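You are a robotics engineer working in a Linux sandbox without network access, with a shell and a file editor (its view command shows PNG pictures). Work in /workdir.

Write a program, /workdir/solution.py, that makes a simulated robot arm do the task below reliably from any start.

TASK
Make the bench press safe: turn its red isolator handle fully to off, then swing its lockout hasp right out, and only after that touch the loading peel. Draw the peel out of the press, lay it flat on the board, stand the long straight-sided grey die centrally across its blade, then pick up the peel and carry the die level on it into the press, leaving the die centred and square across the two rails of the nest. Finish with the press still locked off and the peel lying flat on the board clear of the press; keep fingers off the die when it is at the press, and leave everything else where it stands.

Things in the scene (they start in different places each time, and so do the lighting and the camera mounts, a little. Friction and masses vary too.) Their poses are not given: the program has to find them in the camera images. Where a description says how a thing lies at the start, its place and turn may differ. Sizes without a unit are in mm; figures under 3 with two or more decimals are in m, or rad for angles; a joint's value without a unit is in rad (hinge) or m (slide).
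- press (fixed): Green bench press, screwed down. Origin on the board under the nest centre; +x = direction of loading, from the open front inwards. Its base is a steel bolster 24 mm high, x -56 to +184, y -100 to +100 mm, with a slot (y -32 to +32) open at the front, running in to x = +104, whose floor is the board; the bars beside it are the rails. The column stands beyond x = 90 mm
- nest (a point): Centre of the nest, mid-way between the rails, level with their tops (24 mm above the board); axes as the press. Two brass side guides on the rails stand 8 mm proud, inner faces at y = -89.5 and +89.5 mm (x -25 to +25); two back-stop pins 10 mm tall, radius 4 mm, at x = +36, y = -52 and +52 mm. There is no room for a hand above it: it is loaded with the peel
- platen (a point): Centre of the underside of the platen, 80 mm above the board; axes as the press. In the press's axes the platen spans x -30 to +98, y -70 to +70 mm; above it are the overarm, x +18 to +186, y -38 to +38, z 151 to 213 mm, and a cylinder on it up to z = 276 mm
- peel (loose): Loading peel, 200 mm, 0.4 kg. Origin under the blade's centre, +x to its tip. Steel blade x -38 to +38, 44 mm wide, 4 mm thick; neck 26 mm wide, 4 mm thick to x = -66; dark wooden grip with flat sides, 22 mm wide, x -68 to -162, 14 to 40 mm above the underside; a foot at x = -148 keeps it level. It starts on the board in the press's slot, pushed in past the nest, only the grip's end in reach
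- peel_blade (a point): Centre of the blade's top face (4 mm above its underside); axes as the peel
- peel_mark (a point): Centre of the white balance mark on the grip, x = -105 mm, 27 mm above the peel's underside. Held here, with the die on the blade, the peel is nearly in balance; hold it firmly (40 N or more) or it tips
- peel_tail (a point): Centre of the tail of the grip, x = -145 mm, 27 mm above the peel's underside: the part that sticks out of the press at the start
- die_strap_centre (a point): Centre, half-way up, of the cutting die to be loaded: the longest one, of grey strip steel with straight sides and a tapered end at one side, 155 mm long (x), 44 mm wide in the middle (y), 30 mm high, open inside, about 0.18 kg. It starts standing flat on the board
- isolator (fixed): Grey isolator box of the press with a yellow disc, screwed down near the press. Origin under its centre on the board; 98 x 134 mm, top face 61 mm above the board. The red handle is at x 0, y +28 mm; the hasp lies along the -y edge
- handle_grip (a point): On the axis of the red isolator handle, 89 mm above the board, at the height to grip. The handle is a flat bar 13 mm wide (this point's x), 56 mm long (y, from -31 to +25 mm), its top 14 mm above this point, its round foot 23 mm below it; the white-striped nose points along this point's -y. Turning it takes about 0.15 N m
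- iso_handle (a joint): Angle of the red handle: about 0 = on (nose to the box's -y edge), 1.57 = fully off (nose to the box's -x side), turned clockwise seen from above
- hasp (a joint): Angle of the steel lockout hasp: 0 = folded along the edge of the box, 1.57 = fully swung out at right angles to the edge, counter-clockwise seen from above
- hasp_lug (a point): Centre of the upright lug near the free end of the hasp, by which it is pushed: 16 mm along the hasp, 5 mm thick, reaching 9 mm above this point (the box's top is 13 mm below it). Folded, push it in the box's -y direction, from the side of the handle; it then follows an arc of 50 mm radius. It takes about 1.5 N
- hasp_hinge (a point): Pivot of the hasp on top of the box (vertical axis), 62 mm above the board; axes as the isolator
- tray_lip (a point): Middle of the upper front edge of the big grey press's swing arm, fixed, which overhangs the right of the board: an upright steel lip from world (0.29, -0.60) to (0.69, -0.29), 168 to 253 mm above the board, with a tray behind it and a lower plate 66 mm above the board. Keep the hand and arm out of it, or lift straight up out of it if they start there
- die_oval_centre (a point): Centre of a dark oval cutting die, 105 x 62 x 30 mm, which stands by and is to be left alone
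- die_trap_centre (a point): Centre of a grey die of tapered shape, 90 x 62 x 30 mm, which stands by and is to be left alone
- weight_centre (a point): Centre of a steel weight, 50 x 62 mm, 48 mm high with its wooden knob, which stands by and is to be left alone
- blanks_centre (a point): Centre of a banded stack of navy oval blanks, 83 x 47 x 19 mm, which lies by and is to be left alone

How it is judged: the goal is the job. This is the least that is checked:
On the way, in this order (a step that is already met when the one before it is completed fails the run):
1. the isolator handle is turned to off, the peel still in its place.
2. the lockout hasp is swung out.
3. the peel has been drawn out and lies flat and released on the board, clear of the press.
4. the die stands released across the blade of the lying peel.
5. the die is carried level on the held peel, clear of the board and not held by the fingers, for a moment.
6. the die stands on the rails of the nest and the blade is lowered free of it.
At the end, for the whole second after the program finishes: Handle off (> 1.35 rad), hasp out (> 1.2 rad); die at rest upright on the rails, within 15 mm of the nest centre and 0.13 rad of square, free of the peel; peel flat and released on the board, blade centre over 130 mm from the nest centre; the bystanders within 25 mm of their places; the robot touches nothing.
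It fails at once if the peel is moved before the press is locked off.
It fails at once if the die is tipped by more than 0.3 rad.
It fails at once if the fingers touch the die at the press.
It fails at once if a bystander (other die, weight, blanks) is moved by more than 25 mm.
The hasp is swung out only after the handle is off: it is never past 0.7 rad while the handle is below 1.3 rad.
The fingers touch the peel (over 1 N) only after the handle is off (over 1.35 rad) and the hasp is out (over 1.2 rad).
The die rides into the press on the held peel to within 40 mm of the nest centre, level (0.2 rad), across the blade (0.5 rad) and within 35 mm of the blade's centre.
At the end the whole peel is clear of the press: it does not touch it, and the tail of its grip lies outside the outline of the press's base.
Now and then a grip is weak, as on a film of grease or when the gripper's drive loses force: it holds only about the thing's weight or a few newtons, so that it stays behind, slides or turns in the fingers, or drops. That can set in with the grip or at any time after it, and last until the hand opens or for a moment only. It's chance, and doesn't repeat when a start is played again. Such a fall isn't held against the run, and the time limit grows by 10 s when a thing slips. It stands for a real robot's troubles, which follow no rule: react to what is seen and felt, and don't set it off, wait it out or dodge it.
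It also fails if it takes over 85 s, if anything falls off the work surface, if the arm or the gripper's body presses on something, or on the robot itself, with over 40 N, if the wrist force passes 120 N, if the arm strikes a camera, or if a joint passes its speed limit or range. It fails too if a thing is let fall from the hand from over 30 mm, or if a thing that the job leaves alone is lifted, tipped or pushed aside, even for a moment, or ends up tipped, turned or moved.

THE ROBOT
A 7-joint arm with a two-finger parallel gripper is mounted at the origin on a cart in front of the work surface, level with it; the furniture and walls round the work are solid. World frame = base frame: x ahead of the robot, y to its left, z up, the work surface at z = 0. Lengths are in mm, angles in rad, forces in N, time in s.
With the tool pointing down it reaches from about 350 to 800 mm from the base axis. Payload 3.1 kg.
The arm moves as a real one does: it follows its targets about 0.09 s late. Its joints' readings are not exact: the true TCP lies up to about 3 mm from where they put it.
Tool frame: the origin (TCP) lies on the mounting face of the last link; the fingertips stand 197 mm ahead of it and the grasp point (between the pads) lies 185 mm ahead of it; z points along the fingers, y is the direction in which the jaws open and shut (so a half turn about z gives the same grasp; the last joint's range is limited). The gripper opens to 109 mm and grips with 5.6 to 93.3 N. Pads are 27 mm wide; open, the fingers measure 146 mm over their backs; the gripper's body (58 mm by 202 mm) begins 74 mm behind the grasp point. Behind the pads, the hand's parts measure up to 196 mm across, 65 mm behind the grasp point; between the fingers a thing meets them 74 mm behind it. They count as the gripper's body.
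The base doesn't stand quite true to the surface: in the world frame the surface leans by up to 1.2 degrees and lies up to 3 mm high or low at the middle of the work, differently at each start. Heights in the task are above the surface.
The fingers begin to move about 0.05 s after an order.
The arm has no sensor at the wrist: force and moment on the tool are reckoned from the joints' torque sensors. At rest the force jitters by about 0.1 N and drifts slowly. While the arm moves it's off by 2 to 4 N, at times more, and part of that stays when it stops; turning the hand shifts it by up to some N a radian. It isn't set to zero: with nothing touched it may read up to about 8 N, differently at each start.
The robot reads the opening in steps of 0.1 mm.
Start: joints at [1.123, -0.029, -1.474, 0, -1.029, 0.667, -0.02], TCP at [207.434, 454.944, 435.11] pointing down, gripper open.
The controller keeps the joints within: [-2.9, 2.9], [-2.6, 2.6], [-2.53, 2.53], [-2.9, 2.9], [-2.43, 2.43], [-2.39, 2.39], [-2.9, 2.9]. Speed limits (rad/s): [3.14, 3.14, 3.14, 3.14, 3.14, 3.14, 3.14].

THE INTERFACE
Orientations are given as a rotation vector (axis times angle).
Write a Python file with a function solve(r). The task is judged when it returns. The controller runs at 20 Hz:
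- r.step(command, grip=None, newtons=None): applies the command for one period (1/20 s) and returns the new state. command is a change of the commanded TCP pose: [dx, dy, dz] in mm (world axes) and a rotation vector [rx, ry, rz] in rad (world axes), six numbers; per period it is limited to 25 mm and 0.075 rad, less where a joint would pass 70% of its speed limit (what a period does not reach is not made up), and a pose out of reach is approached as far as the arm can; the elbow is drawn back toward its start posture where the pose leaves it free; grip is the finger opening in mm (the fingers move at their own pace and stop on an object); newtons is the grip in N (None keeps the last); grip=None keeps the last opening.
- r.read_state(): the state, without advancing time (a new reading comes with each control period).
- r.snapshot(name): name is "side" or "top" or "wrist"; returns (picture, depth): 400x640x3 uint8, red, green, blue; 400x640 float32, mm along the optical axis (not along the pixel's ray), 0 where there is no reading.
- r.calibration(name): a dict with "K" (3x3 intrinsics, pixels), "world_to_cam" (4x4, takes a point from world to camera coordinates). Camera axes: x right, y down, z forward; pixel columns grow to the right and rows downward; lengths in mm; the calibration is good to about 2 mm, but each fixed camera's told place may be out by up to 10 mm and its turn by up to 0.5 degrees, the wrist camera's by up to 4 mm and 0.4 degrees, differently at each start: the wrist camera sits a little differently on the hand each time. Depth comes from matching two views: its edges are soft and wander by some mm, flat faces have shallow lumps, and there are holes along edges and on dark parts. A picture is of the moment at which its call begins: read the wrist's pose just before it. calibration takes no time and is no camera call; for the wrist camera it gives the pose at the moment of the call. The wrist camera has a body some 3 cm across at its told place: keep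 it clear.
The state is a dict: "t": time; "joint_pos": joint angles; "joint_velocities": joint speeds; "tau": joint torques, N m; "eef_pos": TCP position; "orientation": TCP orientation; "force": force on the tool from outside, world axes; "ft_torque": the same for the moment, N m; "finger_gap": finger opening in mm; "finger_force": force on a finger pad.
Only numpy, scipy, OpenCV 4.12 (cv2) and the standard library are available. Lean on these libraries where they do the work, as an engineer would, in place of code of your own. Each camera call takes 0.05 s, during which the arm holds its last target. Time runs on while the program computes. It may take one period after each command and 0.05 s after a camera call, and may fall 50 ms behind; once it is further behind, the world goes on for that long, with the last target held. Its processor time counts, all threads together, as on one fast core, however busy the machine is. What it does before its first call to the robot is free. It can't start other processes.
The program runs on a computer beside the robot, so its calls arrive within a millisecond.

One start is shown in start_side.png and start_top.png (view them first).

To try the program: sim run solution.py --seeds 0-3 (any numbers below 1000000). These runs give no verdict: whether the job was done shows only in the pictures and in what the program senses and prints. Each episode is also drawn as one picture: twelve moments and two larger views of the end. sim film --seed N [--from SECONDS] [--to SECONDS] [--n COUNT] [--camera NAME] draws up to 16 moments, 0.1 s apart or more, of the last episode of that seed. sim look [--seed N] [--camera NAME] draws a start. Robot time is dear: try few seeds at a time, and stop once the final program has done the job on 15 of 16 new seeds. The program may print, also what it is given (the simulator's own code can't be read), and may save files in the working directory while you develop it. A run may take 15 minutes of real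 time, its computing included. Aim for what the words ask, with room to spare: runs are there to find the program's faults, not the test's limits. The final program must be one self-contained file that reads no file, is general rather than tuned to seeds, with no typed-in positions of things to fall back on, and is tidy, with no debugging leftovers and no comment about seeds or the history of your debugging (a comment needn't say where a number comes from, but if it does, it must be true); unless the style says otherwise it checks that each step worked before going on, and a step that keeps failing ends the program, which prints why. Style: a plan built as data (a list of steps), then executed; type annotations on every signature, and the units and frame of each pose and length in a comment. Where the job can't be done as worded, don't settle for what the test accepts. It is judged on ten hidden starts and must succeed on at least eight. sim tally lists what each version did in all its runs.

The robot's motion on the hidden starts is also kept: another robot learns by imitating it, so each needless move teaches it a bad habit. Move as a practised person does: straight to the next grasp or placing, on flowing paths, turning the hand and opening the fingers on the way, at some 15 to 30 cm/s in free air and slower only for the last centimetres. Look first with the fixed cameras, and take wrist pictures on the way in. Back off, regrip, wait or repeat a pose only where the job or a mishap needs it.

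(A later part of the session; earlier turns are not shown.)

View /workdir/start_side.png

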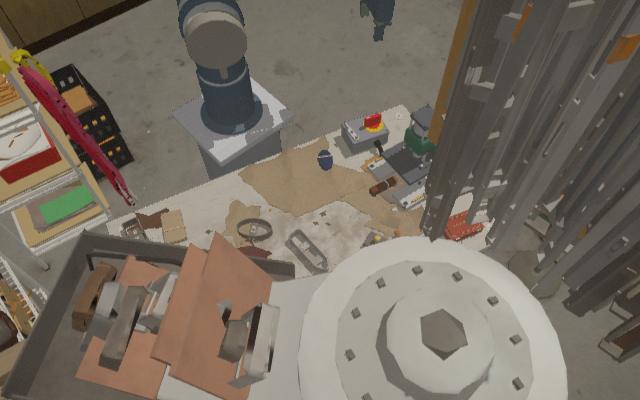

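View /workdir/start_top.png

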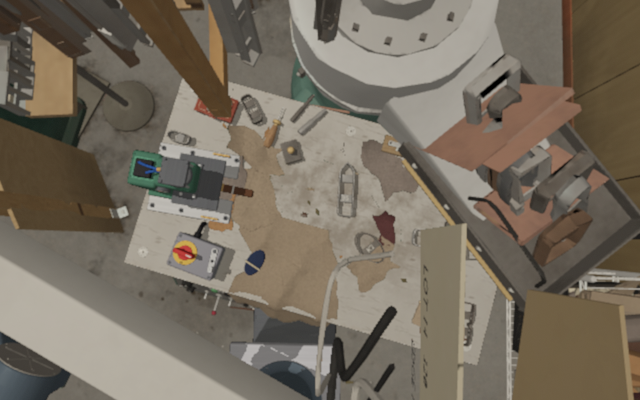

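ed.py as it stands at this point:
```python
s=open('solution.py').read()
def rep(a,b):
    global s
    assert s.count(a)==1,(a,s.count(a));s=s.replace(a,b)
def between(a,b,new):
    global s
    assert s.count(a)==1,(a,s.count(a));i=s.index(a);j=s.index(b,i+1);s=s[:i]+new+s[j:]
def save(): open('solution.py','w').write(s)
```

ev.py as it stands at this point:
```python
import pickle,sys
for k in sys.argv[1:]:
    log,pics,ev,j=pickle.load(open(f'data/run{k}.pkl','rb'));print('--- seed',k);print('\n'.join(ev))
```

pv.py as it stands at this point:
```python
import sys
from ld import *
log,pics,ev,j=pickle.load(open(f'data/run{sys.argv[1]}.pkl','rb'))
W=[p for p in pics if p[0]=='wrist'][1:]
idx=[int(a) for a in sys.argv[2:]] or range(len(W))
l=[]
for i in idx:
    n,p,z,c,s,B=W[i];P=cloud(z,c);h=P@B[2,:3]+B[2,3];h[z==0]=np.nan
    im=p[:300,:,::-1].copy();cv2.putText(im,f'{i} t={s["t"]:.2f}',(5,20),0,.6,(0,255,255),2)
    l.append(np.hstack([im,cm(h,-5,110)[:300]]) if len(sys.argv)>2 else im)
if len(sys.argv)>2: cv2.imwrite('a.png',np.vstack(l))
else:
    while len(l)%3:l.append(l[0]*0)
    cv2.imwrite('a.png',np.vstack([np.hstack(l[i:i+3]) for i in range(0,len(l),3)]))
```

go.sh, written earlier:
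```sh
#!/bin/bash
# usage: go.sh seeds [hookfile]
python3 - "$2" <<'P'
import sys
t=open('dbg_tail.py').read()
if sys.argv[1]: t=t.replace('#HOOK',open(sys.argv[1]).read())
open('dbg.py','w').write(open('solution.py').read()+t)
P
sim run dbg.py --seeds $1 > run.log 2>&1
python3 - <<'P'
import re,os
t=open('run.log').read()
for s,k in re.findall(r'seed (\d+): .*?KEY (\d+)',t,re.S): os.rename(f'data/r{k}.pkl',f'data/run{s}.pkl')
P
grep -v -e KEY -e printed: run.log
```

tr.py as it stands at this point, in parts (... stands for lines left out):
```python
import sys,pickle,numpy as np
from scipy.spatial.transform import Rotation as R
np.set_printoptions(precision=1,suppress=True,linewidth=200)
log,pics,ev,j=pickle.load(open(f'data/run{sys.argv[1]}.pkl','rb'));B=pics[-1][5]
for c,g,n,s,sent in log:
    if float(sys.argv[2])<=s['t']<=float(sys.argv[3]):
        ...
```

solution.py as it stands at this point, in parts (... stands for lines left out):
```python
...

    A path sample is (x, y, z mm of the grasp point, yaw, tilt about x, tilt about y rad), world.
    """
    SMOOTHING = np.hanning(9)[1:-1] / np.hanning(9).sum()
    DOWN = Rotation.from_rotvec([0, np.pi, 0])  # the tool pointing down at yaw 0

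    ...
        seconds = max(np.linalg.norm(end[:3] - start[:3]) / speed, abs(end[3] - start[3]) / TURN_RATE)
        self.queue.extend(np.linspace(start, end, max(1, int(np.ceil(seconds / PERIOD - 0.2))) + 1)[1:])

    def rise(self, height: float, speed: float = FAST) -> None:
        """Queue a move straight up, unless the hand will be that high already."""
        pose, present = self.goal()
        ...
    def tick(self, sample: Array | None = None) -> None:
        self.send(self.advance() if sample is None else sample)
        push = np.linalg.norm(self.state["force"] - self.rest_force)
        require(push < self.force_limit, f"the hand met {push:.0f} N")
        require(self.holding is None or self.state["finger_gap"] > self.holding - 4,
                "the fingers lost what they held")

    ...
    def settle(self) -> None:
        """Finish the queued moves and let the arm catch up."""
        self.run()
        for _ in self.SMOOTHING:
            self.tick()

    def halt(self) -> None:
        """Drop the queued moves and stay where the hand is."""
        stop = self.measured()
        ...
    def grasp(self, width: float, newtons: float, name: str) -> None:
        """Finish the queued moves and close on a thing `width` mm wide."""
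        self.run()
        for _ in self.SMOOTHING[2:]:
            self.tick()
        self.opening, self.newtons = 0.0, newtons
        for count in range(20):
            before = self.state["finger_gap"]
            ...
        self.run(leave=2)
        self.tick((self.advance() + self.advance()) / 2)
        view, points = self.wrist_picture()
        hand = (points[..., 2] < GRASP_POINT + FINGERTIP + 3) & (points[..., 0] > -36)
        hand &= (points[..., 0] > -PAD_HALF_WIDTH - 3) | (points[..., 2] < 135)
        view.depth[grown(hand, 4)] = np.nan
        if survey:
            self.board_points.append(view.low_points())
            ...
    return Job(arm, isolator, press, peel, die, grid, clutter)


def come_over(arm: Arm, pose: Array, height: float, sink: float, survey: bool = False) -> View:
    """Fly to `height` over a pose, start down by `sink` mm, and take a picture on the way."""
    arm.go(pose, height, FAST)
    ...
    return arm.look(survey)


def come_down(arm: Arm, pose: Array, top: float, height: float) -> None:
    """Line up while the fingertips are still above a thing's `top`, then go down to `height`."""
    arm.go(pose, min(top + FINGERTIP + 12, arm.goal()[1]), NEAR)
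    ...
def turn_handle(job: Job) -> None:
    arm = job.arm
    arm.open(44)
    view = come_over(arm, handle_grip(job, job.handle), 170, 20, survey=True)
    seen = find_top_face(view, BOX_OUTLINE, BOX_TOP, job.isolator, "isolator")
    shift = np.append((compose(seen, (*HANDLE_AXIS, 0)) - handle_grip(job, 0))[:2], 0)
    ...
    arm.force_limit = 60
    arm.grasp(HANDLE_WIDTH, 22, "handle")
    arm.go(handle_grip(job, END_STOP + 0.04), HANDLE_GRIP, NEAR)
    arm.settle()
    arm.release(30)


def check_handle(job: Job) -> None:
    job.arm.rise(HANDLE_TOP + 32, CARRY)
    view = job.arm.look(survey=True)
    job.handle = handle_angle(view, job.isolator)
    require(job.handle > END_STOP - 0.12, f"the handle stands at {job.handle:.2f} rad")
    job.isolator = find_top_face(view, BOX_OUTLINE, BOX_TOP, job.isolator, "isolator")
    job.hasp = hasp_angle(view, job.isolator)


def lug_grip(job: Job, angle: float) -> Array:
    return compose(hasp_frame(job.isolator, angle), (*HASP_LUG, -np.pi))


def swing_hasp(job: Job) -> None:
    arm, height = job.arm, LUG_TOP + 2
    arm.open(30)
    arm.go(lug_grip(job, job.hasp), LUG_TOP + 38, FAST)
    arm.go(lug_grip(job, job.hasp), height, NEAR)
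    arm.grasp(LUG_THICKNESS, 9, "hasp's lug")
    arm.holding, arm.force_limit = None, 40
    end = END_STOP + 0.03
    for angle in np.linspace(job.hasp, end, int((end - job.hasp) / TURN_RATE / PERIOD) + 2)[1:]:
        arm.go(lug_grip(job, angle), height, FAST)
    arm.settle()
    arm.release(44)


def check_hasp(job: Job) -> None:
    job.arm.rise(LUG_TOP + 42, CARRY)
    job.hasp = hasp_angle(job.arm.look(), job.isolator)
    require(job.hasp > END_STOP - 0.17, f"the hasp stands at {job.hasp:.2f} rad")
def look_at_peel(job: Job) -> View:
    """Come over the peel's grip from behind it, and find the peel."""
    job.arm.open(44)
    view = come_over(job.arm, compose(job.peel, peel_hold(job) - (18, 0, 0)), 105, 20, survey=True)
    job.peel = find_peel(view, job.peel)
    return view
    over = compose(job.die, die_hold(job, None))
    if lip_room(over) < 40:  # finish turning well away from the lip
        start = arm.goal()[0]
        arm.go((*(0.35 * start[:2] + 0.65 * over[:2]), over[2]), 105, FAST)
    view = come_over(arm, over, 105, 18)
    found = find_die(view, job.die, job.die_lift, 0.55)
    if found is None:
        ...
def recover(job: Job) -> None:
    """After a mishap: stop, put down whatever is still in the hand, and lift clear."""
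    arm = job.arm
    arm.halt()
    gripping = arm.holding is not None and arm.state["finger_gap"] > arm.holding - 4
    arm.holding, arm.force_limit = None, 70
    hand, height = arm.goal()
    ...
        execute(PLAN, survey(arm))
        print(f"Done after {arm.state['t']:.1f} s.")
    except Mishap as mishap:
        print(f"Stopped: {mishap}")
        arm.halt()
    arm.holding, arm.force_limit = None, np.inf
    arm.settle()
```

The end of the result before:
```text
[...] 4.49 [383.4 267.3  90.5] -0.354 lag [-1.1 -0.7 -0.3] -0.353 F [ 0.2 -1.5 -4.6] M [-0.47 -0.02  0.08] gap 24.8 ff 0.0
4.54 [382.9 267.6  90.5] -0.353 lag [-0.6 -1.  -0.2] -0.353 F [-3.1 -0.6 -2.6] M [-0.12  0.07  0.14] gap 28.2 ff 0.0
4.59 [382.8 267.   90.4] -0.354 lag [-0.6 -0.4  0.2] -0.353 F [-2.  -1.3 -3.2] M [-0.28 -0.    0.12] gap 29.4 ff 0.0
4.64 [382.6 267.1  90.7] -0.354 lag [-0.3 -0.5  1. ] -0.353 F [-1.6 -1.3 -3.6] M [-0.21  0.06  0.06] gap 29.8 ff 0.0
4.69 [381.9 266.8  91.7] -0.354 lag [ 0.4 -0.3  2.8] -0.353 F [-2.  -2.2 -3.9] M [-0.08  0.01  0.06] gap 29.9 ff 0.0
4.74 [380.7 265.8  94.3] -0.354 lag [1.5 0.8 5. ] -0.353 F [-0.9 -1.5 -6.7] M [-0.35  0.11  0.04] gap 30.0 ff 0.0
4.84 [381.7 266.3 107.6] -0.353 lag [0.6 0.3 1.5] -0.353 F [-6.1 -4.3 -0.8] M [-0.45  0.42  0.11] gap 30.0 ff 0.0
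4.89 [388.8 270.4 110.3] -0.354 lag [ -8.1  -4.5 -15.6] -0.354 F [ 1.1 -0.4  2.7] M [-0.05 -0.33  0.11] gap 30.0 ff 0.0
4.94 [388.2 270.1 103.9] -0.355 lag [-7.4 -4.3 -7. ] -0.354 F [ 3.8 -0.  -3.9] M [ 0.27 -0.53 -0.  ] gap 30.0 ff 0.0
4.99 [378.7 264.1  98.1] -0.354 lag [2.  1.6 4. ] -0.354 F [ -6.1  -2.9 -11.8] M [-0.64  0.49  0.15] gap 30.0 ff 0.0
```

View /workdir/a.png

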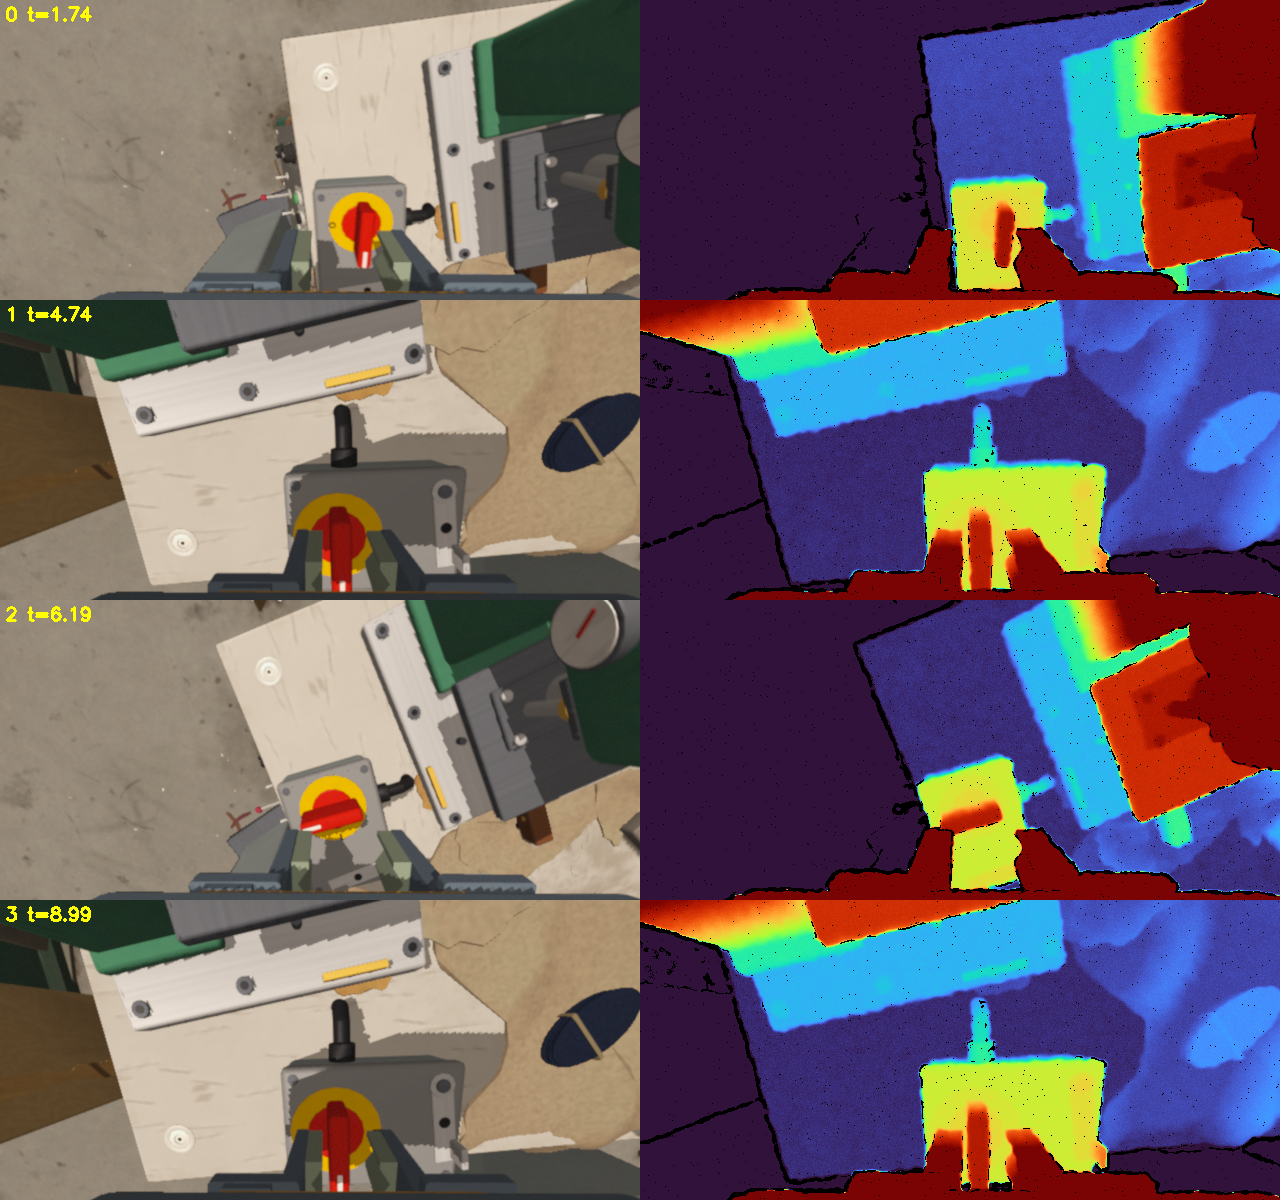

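```bash
cd /workdir; python3 - <<'E'
from ed import *
rep('np.hanning(9)[1:-1] / np.hanning(9).sum()','np.hanning(11)[1:-1] / np.hanning(11).sum()')
between('        hand = (points[..., 2] < GRASP_POINT','        view.depth[grown','''        x, z = points[..., 0], points[..., 2]
        out = abs(points[..., 1]) - self.state["finger_gap"] / 2
        hand = (z < GRASP_POINT + FINGERTIP + 3) & (x > -PAD_HALF_WIDTH - 3) & (out > -1.5)
        hand = hand & (out < FINGER_THICKNESS + 4) | (z < 135) & (x > -36)
''')
rep('''        require(push < self.force_limit, f"the hand met {push:.0f} N")
''','''        if push > self.force_limit:
            self.halt()
            raise Mishap(f"the hand met {push:.0f} N")
''')
rep('''    arm.halt()
    gripping''','''    arm.queue.clear()
    gripping''')
rep('''        print(f"Stopped: {mishap}")
        arm.halt()
''','''        print(f"Stopped: {mishap}")
''')
between('def come_over(','def come_down(','''def come_over(arm: Arm, pose: Array, height: float, survey: bool = False) -> View:
    """Fly to `height` over a pose, and take a picture while starting down."""
    arm.go(pose, height, FAST)
    arm.go(pose, height - 28, 0.8 * NEAR)
    return arm.look(survey)


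''')
rep('job.handle), 170, 20, survey','job.handle), 180, survey')
rep('(18, 0, 0)), 105, 20, survey','(14, 0, 0)), 112, survey')
rep('come_over(arm, over, 105, 18)','come_over(arm, over, 112)')
rep('over[2]), 105, FAST)','over[2]), 112, FAST)')
between('def check_handle(','def lug_grip(','''def check_handle(job: Job) -> None:
    job.arm.rise(HANDLE_TOP + 30)
    job.handle = handle_angle(job.arm.look(survey=True), job.isolator)
    require(job.handle > END_STOP - 0.12, f"the handle stands at {job.handle:.2f} rad")


''')
rep('''    arm.open(30)
    arm.go(lug_grip(job, job.hasp), LUG_TOP + 38, FAST)
''','''    arm.open(50)
    view = come_over(arm, lug_grip(job, job.hasp), HANDLE_TOP + 32)
    job.hasp = hasp_angle(view, job.isolator)
    arm.open(24)
''')
rep('def rise(self, height: float, speed: float = FAST)','def rise(self, height: float, speed: float = CARRY)')
rep('job.arm.rise(LUG_TOP + 42, CARRY)','job.arm.rise(LUG_TOP + 42)')
rep('''        for _ in self.SMOOTHING[2:]:
            self.tick()
        self.opening''','''        for _ in self.SMOOTHING[3:]:
            self.tick()
        self.opening''')
rep('''        for _ in self.SMOOTHING:
            self.tick()

    def halt''','''        for _ in self.SMOOTHING[1:]:
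            self.tick()

    def halt''')
rep('''    arm.settle()
    arm.release(30)''','''    arm.settle()
    arm.release(36)''')
save()
E
time ./go.sh 2; python3 ev.py 2; python3 pv.py 2
```

View /workdir/a.png

```text
seed 2: ran (27.89 s, 0.64 s of it while the program computed)
  peaks (forces smoothed over 0.04 s; joint_speed as a share of its limit): {'wrist_N': 14.16, 'joint_speed': 0.48}
    Done after 26.0 s.
seed 2 drawn, picture: /workdir/pics/film_27_2.png
1 run
--- seed 2
survey ([383.0 246.2 -0.373], [581.3 216.8 1.410], [588.5 261.3 1.410], [632.0 -102.0 5.655], [2.801 -1.101 0.845])
0.00 == turn_handle
1.97 find_top_face [369.8 241.3 -0.323]
1.97 handle_angle 0.113
4.82 == check_handle
5.02 handle_angle 1.564
5.02 == swing_hasp
5.67 hasp_angle 0.063
8.17 == check_hasp
8.37 hasp_angle 1.607
8.37 == draw_peel
9.32 find_peel [581.7 252.8 1.401] | [-2.751 -8.3 -0.009]
9.32 find_top_face [577.8 202.9 1.423]
10.47 free_place [540.0 50.8 1.023] | [-156.0 15.0 -0.400]
10.47 is_blocked True
11.52 find_peel [568.3 140.8 1.417] | [-2.489 0.000 0.000]
13.27 == check_peel_clear
13.67 find_peel [539.8 48.4 1.022] | [-2.375 0.000 0.000]
13.67 == stand_die
13.67 die_hold [-3.000 0.000 0.000]
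15.22 fit_die ([619.6 -103.1 5.592], -1.820, 0.961)
15.22 die_hold [-3.000 0.000 0.000]
17.47 fit_die ([566.6 2.148 5.681], 60.453, 0.442)
18.57 == check_die_on_blade
18.92 fit_die ([543.2 46.9 5.735], 4.105, 0.636)
18.92 die_on_blade [0.516 -3.611 0.000]
18.92 == load_die
20.42 find_peel [540.0 48.7 1.022] | [0.403 0.000 0.000]
20.42 find_die_on_rails None | None
20.42 fit_die ([541.0 47.5 5.744], 3.262, 1.000)
20.42 die_on_blade [-0.499 -1.511 0.009]
21.57 is_blocked False
22.47 fit_die ([555.9 84.0 6.030], 34.695, 1.000)
23.62 == check_die_in_nest
24.12 fit_die ([576.5 201.1 -0.148], 12.033, 0.156)
24.12 find_die_on_rails [576.5 201.1 -0.148] | [-1.943 1.034 -1.571]
24.12 == park_peel
24.12 free_place [554.8 48.6 1.423] | [-156.0 0.000 0.000]
24.12 is_blocked False
24.32 find_peel [570.4 150.0 1.422] | [0.101 -0.000 0.000]
25.57 == check_peel_clear
25.97 find_peel [555.4 48.2 1.424] | [-0.002 0.000 0.000]

real	1m23.515s
user	0m0.081s
sys	0m0.022s
```

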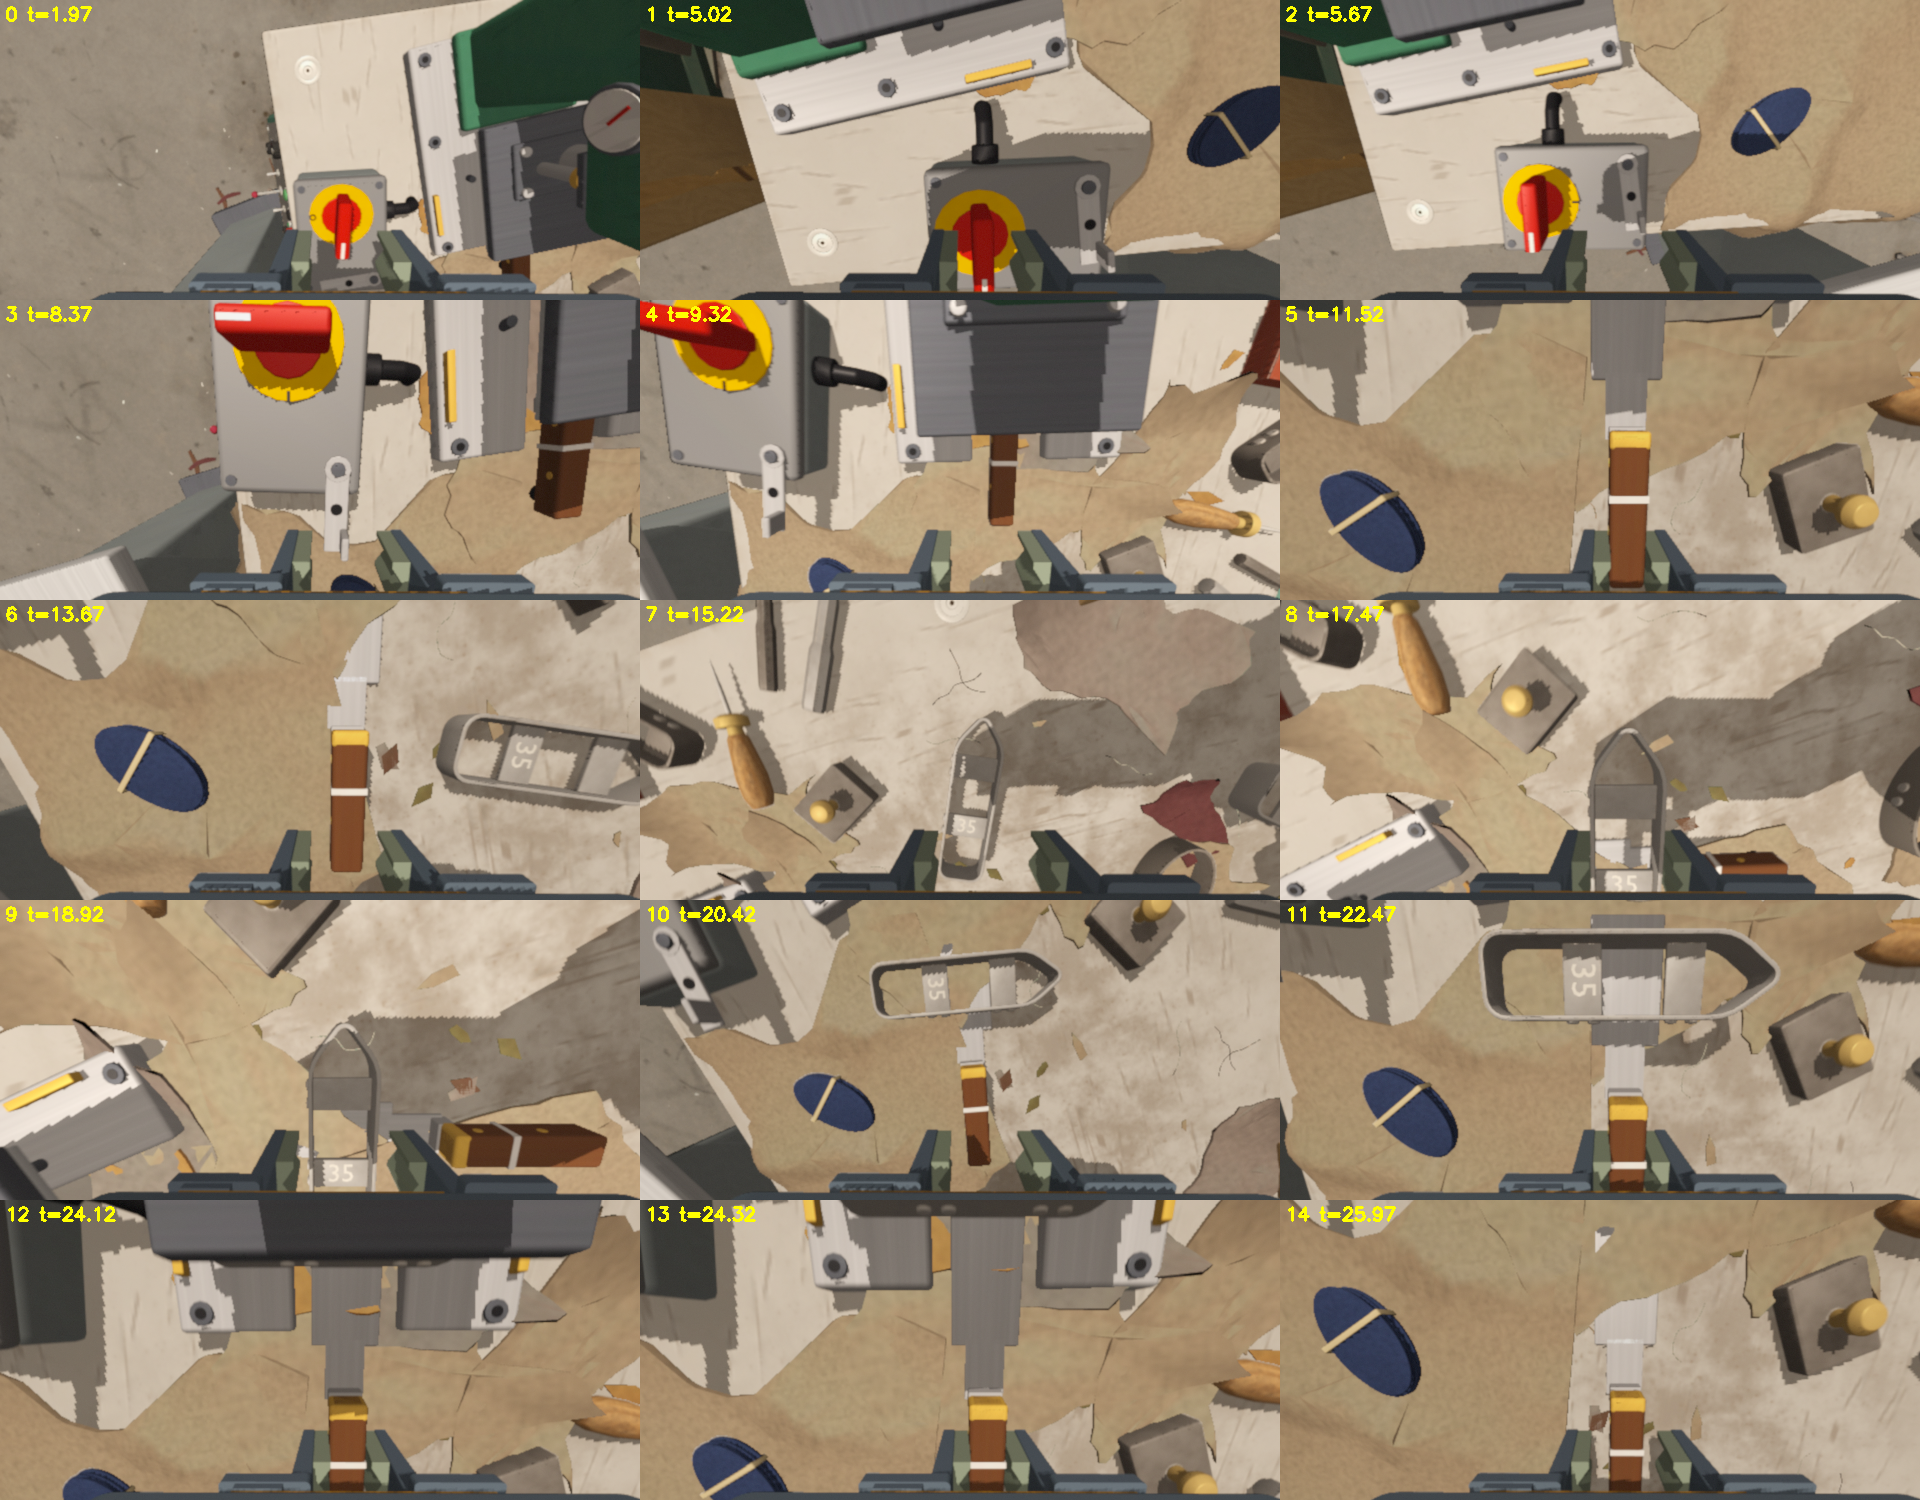

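View /workdir/pics/film_27_2.png

```bash
cd /workdir; cat > pl.py <<'E'
import sys,pickle,numpy as np,cv2
from scipy.spatial.transform import Rotation as R
log,pics,ev,j=pickle.load(open(f'data/run{sys.argv[1]}.pkl','rb'));B=pics[-1][5]
t=np.array([l[3]['t'] for l in log]);M=R.from_rotvec([l[3]['orientation'] for l in log]).as_matrix()
p=(np.array([l[3]['eef_pos'] for l in log])+185*M[:,:,2])@B[:3,:3].T+B[:3,3];yaw=np.unwrap(np.arctan2(-M[:,1,0],-M[:,0,0]))
v=np.linalg.norm(np.diff(p,axis=0),axis=1)/np.diff(t);w=abs(np.diff(yaw))/np.diff(t)
F=np.array([l[3]['force'] for l in log]);F-=F[0];T=np.array([l[3]['ft_torque'] for l in log]);T=np.einsum('nij,ni->nj',M,T-T[0])
rows=[('speed, yawrate*100',0,350,[np.r_[0,v],np.r_[0,w]*100]),('z',0,200,[p[:,2]]),('F xyz',-20,20,list(F.T)),('M tool',-2,2,list(T.T)),('gap, ff',0,110,[[l[3]['finger_gap'] for l in log],[l[3]['finger_force'] for l in log]])]
W=1900;H=190;im=np.full((H*len(rows)+20,W,3),255,np.uint8);X=lambda a:a/t[-1]*(W-10)
for s in range(int(t[-1])+1): cv2.line(im,(int(X(s)),0),(int(X(s)),H*len(rows)),(225,225,225));cv2.putText(im,str(s),(int(X(s)),H*len(rows)+14),0,.45,(0,0,0))
for i,(n,lo,hi,ys) in enumerate(rows):
    cv2.line(im,(0,H*(i+1)),(W,H*(i+1)),(0,0,0));cv2.putText(im,f'{n} [{lo},{hi}]',(3,H*i+14),0,.5,(0,0,0))
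    for y,c in zip(ys,[(0,0,220),(0,150,0),(220,0,0)]): cv2.polylines(im,[np.c_[X(t),H*(i+1)-np.clip((np.array(y)-lo)/(hi-lo),0,1)*H].astype(np.int32)],False,c,1,cv2.LINE_AA)
for q in pics: cv2.circle(im,(int(X(q[4]['t'])),25),3,(0,0,0),-1)
cv2.imwrite('b.png',im)
E
python3 pl.py 2; python3 tr.py 2 12.5 13.4;echo; python3 tr.py 2 17.5 18.7; echo; python3 tr.py 2 25 25.7
```

View /workdir/b.png

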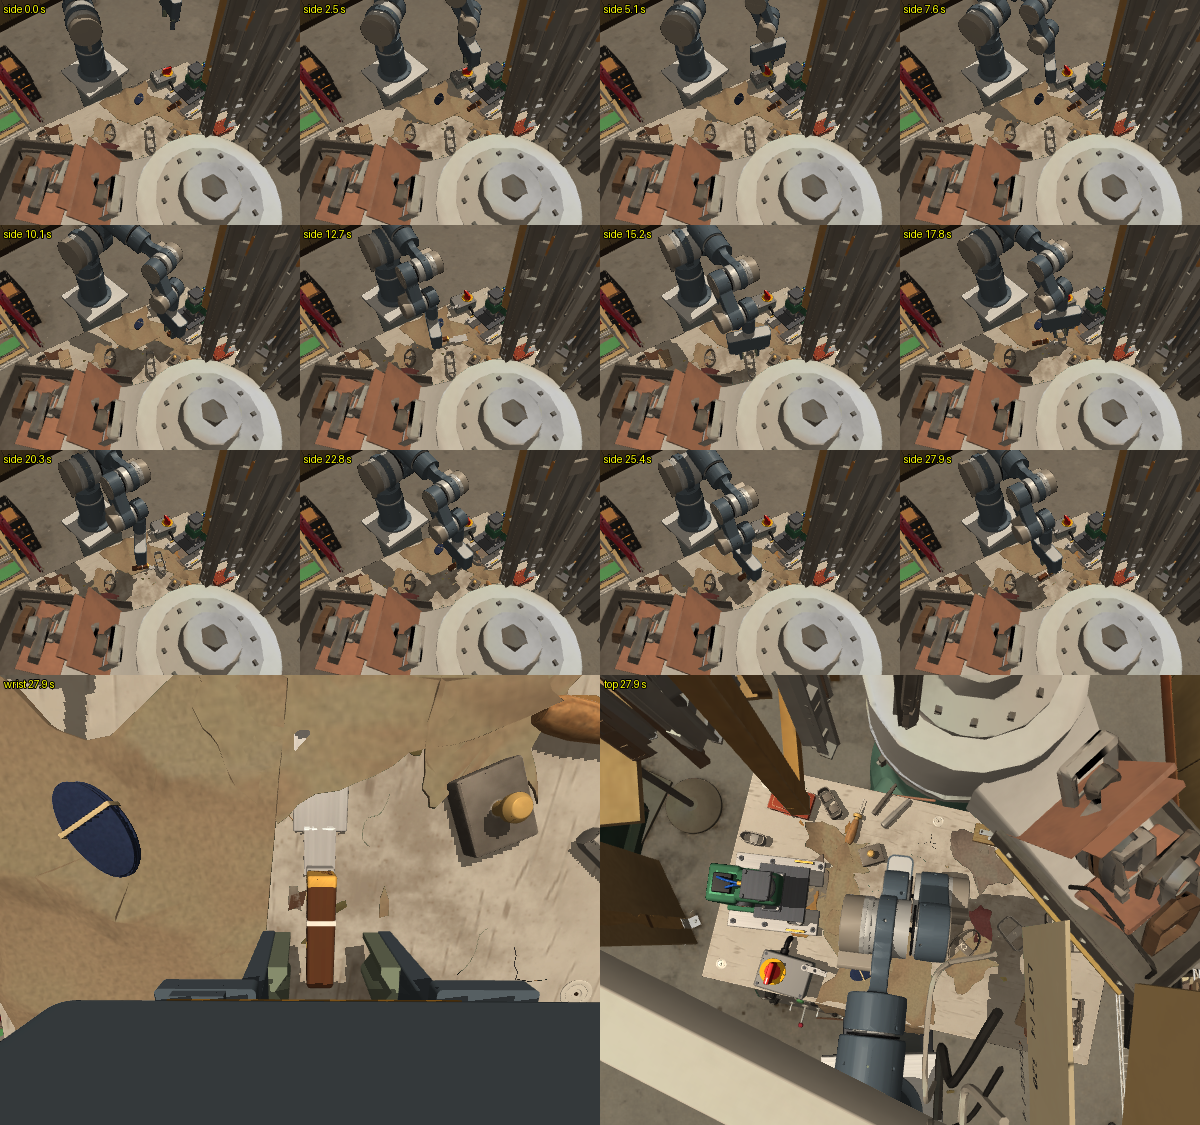

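```text
12.52 [468.7 -72.1  63.1] 1.043 lag [-3.1 -0.8 -5. ] 1.033 F [ 1.3 -2.8 -8.2] M [-0.51 -0.04  0.01] gap 21.7 ff 80.0
12.57 [466.4 -73.9  59.2] 1.033 lag [-2.2 -0.1 -5.6] 1.026 F [-1.2 -3.  -7.9] M [-0.45 -0.11  0.14] gap 21.7 ff 80.0
12.62 [464.5 -74.6  54.2] 1.027 lag [-0.9  0.2 -5.6] 1.024 F [-2.9 -2.5 -7.2] M [-0.38 -0.02  0.21] gap 21.7 ff 80.0
12.67 [463.8 -74.8  48.5] 1.024 lag [-0.3  0.2 -5.1] 1.023 F [-0.7 -2.7 -7.4] M [-0.31 -0.01  0.14] gap 21.7 ff 80.0
12.72 [463.6 -74.6  42.7] 1.023 lag [-0.2 -0.  -3.9] 1.023 F [ 1.  -1.5 -9.1] M [-0.35 -0.16  0.06] gap 21.7 ff 80.0
12.77 [463.  -74.5  37.3] 1.023 lag [ 0.5 -0.2 -2.4] 1.023 F [-0.4 -1.2 -9.6] M [-0.39 -0.18  0.09] gap 21.7 ff 80.0
12.82 [462.1 -74.4  33. ] 1.023 lag [ 1.4 -0.2 -1. ] 1.023 F [-1.9 -2.3 -8.6] M [-0.32 -0.07  0.21] gap 21.7 ff 80.0
12.87 [461.6 -74.3  29.9] 1.023 lag [ 1.8 -0.4 -0.1] 1.023 F [-1.5 -2.1 -8.9] M [-0.29 -0.05  0.18] gap 21.7 ff 80.0
12.92 [462.  -74.4  28.2] 1.023 lag [ 1.5 -0.2  0.2] 1.023 F [-0.9 -2.8 -9. ] M [-0.28 -0.07  0.2 ] gap 21.7 ff 80.0
12.97 [462.8 -74.7  27.3] 1.022 lag [ 0.6 -0.  -0.2] 1.023 F [-0.3 -1.3 -8.6] M [-0.38 -0.11  0.08] gap 21.7 ff 80.0
13.02 [463.8 -74.8  26.8] 1.022 lag [-0.3  0.2 -0.8] 1.023 F [-0.3 -1.2 -9.3] M [-0.42 -0.23  0.08] gap 21.7 ff 80.0
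13.07 [464.4 -75.   26.2] 1.022 lag [-0.9  0.3 -1.2] 1.023 F [ 1.1 -1.2 -9.3] M [-0.44 -0.19  0.03] gap 21.7 ff 80.0
13.12 [464.4 -75.   25.4] 1.022 lag [-0.9  0.4 -1.3] 1.023 F [-1.2 -4.1 13.3] M [-0.59 -0.17  0.13] gap 21.7 ff 80.0
13.17 [464.6 -75.1  25.4] 1.023 lag [-1.2  0.5 -2. ] 1.023 F [-2.2 -3.3  4.1] M [-0.34  0.17  0.18] gap 21.7 ff 80.0
13.22 [465.3 -75.1  25.1] 1.022 lag [-0.9  0.1  0.3] 1.022 F [ 0.6 -2.3 -5.1] M [-0.2  -0.48  0.17] gap 26.1 ff 0.0
13.27 [464.5 -75.   24.9] 1.022 lag [-0.1 -0.1  0.5] 1.022 F [-2.5 -1.4 -4.2] M [-0.12 -0.11  0.16] gap 34.1 ff 0.0
13.32 [465.  -75.1  25.2] 1.022 lag [-0.6  0.1  0.2] 1.022 F [-0.5 -1.6 -4. ] M [-0.18 -0.23  0.12] gap 40.5 ff 0.0
13.37 [465.4 -75.1  25.5] 1.022 lag [-1.   0.1  0. ] 1.022 F [-0.3 -2.3 -4. ] M [-0.15 -0.26  0.15] gap 42.8 ff 0.0

17.57 [551.1  25.8  78.5] -0.571 lag [-0.2 -1.6 -3. ] -0.573 F [-7.6  5.  -6.3] M [0.47 0.64 0.16] gap 43.8 ff 44.9
17.62 [549.4  30.7  78. ] -0.567 lag [-5.1  5.9 -4.2] -0.561 F [ 0.6 -5.8 -5.9] M [-0.54  0.02 -0.09] gap 43.8 ff 44.9
17.67 [546.5  37.6  76.4] -0.560 lag [-5.4  5.1 -5.3] -0.555 F [-3.5 -3.8 -6. ] M [-0.52  0.08  0.14] gap 43.8 ff 44.9
17.72 [542.7  45.8  73.4] -0.552 lag [-3.7  0.9 -6.2] -0.552 F [-4.8  2.4 -5.4] M [0.24 0.23 0.15] gap 43.8 ff 44.9
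17.77 [539.8  48.9  68.7] -0.548 lag [-2.  -0.  -6.5] -0.549 F [-5.1 -0.3 -5.1] M [-0.1   0.11  0.2 ] gap 43.8 ff 44.9
17.82 [537.9  50.2  62.9] -0.547 lag [-0.6 -0.4 -6.3] -0.549 F [-4.1 -1.4 -6. ] M [-0.2   0.27  0.09] gap 43.8 ff 44.9
17.87 [537.6  50.8  56.6] -0.547 lag [-0.3 -0.8 -5.8] -0.548 F [-4.1 -0.9 -6.8] M [-0.15  0.15  0.13] gap 43.8 ff 44.9
17.92 [537.6  50.1  50. ] -0.549 lag [-0.4 -0.1 -4.9] -0.548 F [-1.4 -3.3 -7.2] M [-0.34  0.17 -0.03] gap 43.8 ff 44.9
17.97 [537.1  49.8  43.4] -0.549 lag [ 0.2  0.1 -3.6] -0.548 F [-1.1 -1.9 -4.7] M [-0.19  0.05  0.02] gap 43.8 ff 44.9
18.02 [536.1  50.   37.4] -0.549 lag [ 1.1 -0.1 -2.3] -0.548 F [-1.9 -3.7 -6.5] M [-0.06  0.18 -0.1 ] gap 43.8 ff 44.9
18.07 [535.6  49.7  32.5] -0.549 lag [ 1.6  0.3 -1.2] -0.548 F [-3.2 -1.9 -4.7] M [-0.14  0.05  0.1 ] gap 43.8 ff 44.9
18.12 [535.6  49.5  28.9] -0.549 lag [ 1.6  0.4 -0.5] -0.548 F [-3.6 -0.6 -7.3] M [-0.36  0.11  0.19] gap 43.8 ff 44.9
18.17 [536.   49.7  26.4] -0.549 lag [ 1.3  0.2 -0.2] -0.548 F [-1.6 -0.8 -5.8] M [-0.17  0.14  0.04] gap 43.8 ff 44.9
18.22 [536.5  49.6  25. ] -0.549 lag [ 0.7  0.3 -0.2] -0.548 F [-2.5 -1.5 -4.8] M [-0.16  0.06  0.07] gap 43.8 ff 44.9
18.27 [537.2  49.6  24.1] -0.549 lag [ 0.   0.4 -0.6] -0.548 F [-2.1 -0.7 -4.6] M [-0.22  0.06  0.1 ] gap 43.8 ff 44.9
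18.32 [537.8  49.7  23.5] -0.549 lag [-0.5  0.2 -1.1] -0.548 F [-3.2 -0.2 -5.1] M [-0.22  0.03  0.19] gap 43.8 ff 44.9
18.37 [538.1  49.7  22.8] -0.549 lag [-0.9  0.2 -1.4] -0.548 F [-4.  -0.  -4.8] M [-0.25 -0.01  0.26] gap 43.8 ff 44.9
18.42 [538.2  49.6  22.2] -0.550 lag [-1.   0.3 -1.7] -0.548 F [-5.1 -0.7  2.4] M [-0.27  0.37  0.21] gap 43.8 ff 44.9
18.47 [538.4  49.6  22.2] -0.549 lag [-1.2  0.4 -2.4] -0.548 F [-5.7 -1.6  7.6] M [-0.47  0.44  0.2 ] gap 43.8 ff 44.9
18.52 [539.   49.6  21.6] -0.549 lag [-0.7 -0.   0.6] -0.550 F [-1.5 -0.7 -5. ] M [-0.28 -0.15  0.18] gap 48.2 ff 0.0
18.57 [537.7  49.5  21.3] -0.550 lag [0.5 0.1 1. ] -0.550 F [-4.7 -0.9 -5.8] M [-0.35  0.28  0.17] gap 55.2 ff 0.0
18.62 [538.4  49.6  21.7] -0.550 lag [-0.2 -0.   0.5] -0.550 F [-3.7 -0.6 -5.4] M [-0.35  0.09  0.21] gap 58.4 ff 0.0
18.67 [539.1  49.6  22.3] -0.550 lag [-0.9 -0.   0.1] -0.550 F [-2.  -3.1 -4.3] M [-0.21  0.13 -0.01] gap 59.4 ff 0.0

25.02 [540.1 -51.8  30.6] 1.420 lag [-0.4 -1.  -0.5] 1.423 F [-0.5 -1.9 -9.7] M [-0.36 -0.35  0.04] gap 21.7 ff 80.0
25.07 [539.7 -54.3  30.3] 1.421 lag [-0.1 -0.1 -0.8] 1.423 F [ -0.4  -1.1 -10.7] M [-0.39 -0.42 -0.01] gap 21.7 ff 80.0
25.12 [539.3 -55.4  30. ] 1.421 lag [ 0.1  0.3 -1.3] 1.423 F [ 0.1 -0.4 -8.2] M [-0.29 -0.17 -0.05] gap 21.7 ff 80.0
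25.17 [539.5 -55.5  29.4] 1.422 lag [-0.1  0.3 -1.8] 1.423 F [ 0.9 -0.3 -9.3] M [-0.26 -0.28 -0.04] gap 21.7 ff 80.0
25.22 [539.8 -55.3  28.4] 1.423 lag [-0.4  0.  -1.9] 1.423 F [ 0.7  0.  -9.8] M [-0.12 -0.41  0.03] gap 21.7 ff 80.0
25.27 [539.7 -55.4  27. ] 1.423 lag [-0.3  0.2 -1.6] 1.423 F [  0.2   0.  -10.9] M [-0.23 -0.48 -0.  ] gap 21.7 ff 80.0
25.32 [539.4 -55.6  25.5] 1.423 lag [ 0.   0.3 -1.1] 1.423 F [ -0.3  -1.2 -10.9] M [-0.25 -0.43  0.06] gap 21.7 ff 80.0
25.37 [539.8 -55.6  25.2] 1.423 lag [-0.4  0.4 -1.7] 1.423 F [-0.5 -1.5 -6.4] M [-0.02 -0.18  0.08] gap 21.7 ff 80.0
25.42 [540.  -55.6  25.2] 1.424 lag [-0.6  0.4 -2.3] 1.423 F [-3.8 -1.2  7.8] M [0.01 0.37 0.14] gap 21.7 ff 80.0
25.47 [540.  -55.6  25.2] 1.424 lag [-0.6  0.4 -2.8] 1.423 F [-5.1 -1.4 11.9] M [-0.03  0.53  0.13] gap 21.7 ff 80.0
25.52 [540.9 -55.6  24.3] 1.424 lag [-0.9 -0.1  0.8] 1.424 F [ 2.9 -2.2 -3.4] M [-0.05 -0.5   0.14] gap 26.1 ff 0.0
25.57 [539.  -55.3  23.6] 1.424 lag [ 1.  -0.4  1.5] 1.424 F [-1.6 -0.6 -5. ] M [-0.08 -0.04  0.05] gap 34.1 ff 0.0
25.62 [539.8 -55.4  24.1] 1.424 lag [ 0.2 -0.3  1. ] 1.424 F [-0.9 -1.1 -4.7] M [-0.09 -0.23  0.07] gap 40.5 ff 0.0
25.67 [541.  -55.5  25. ] 1.424 lag [-1.  -0.1  0.4] 1.424 F [ 0.8 -1.7 -4. ] M [-0.08 -0.36  0.11] gap 42.8 ff 0.0
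```

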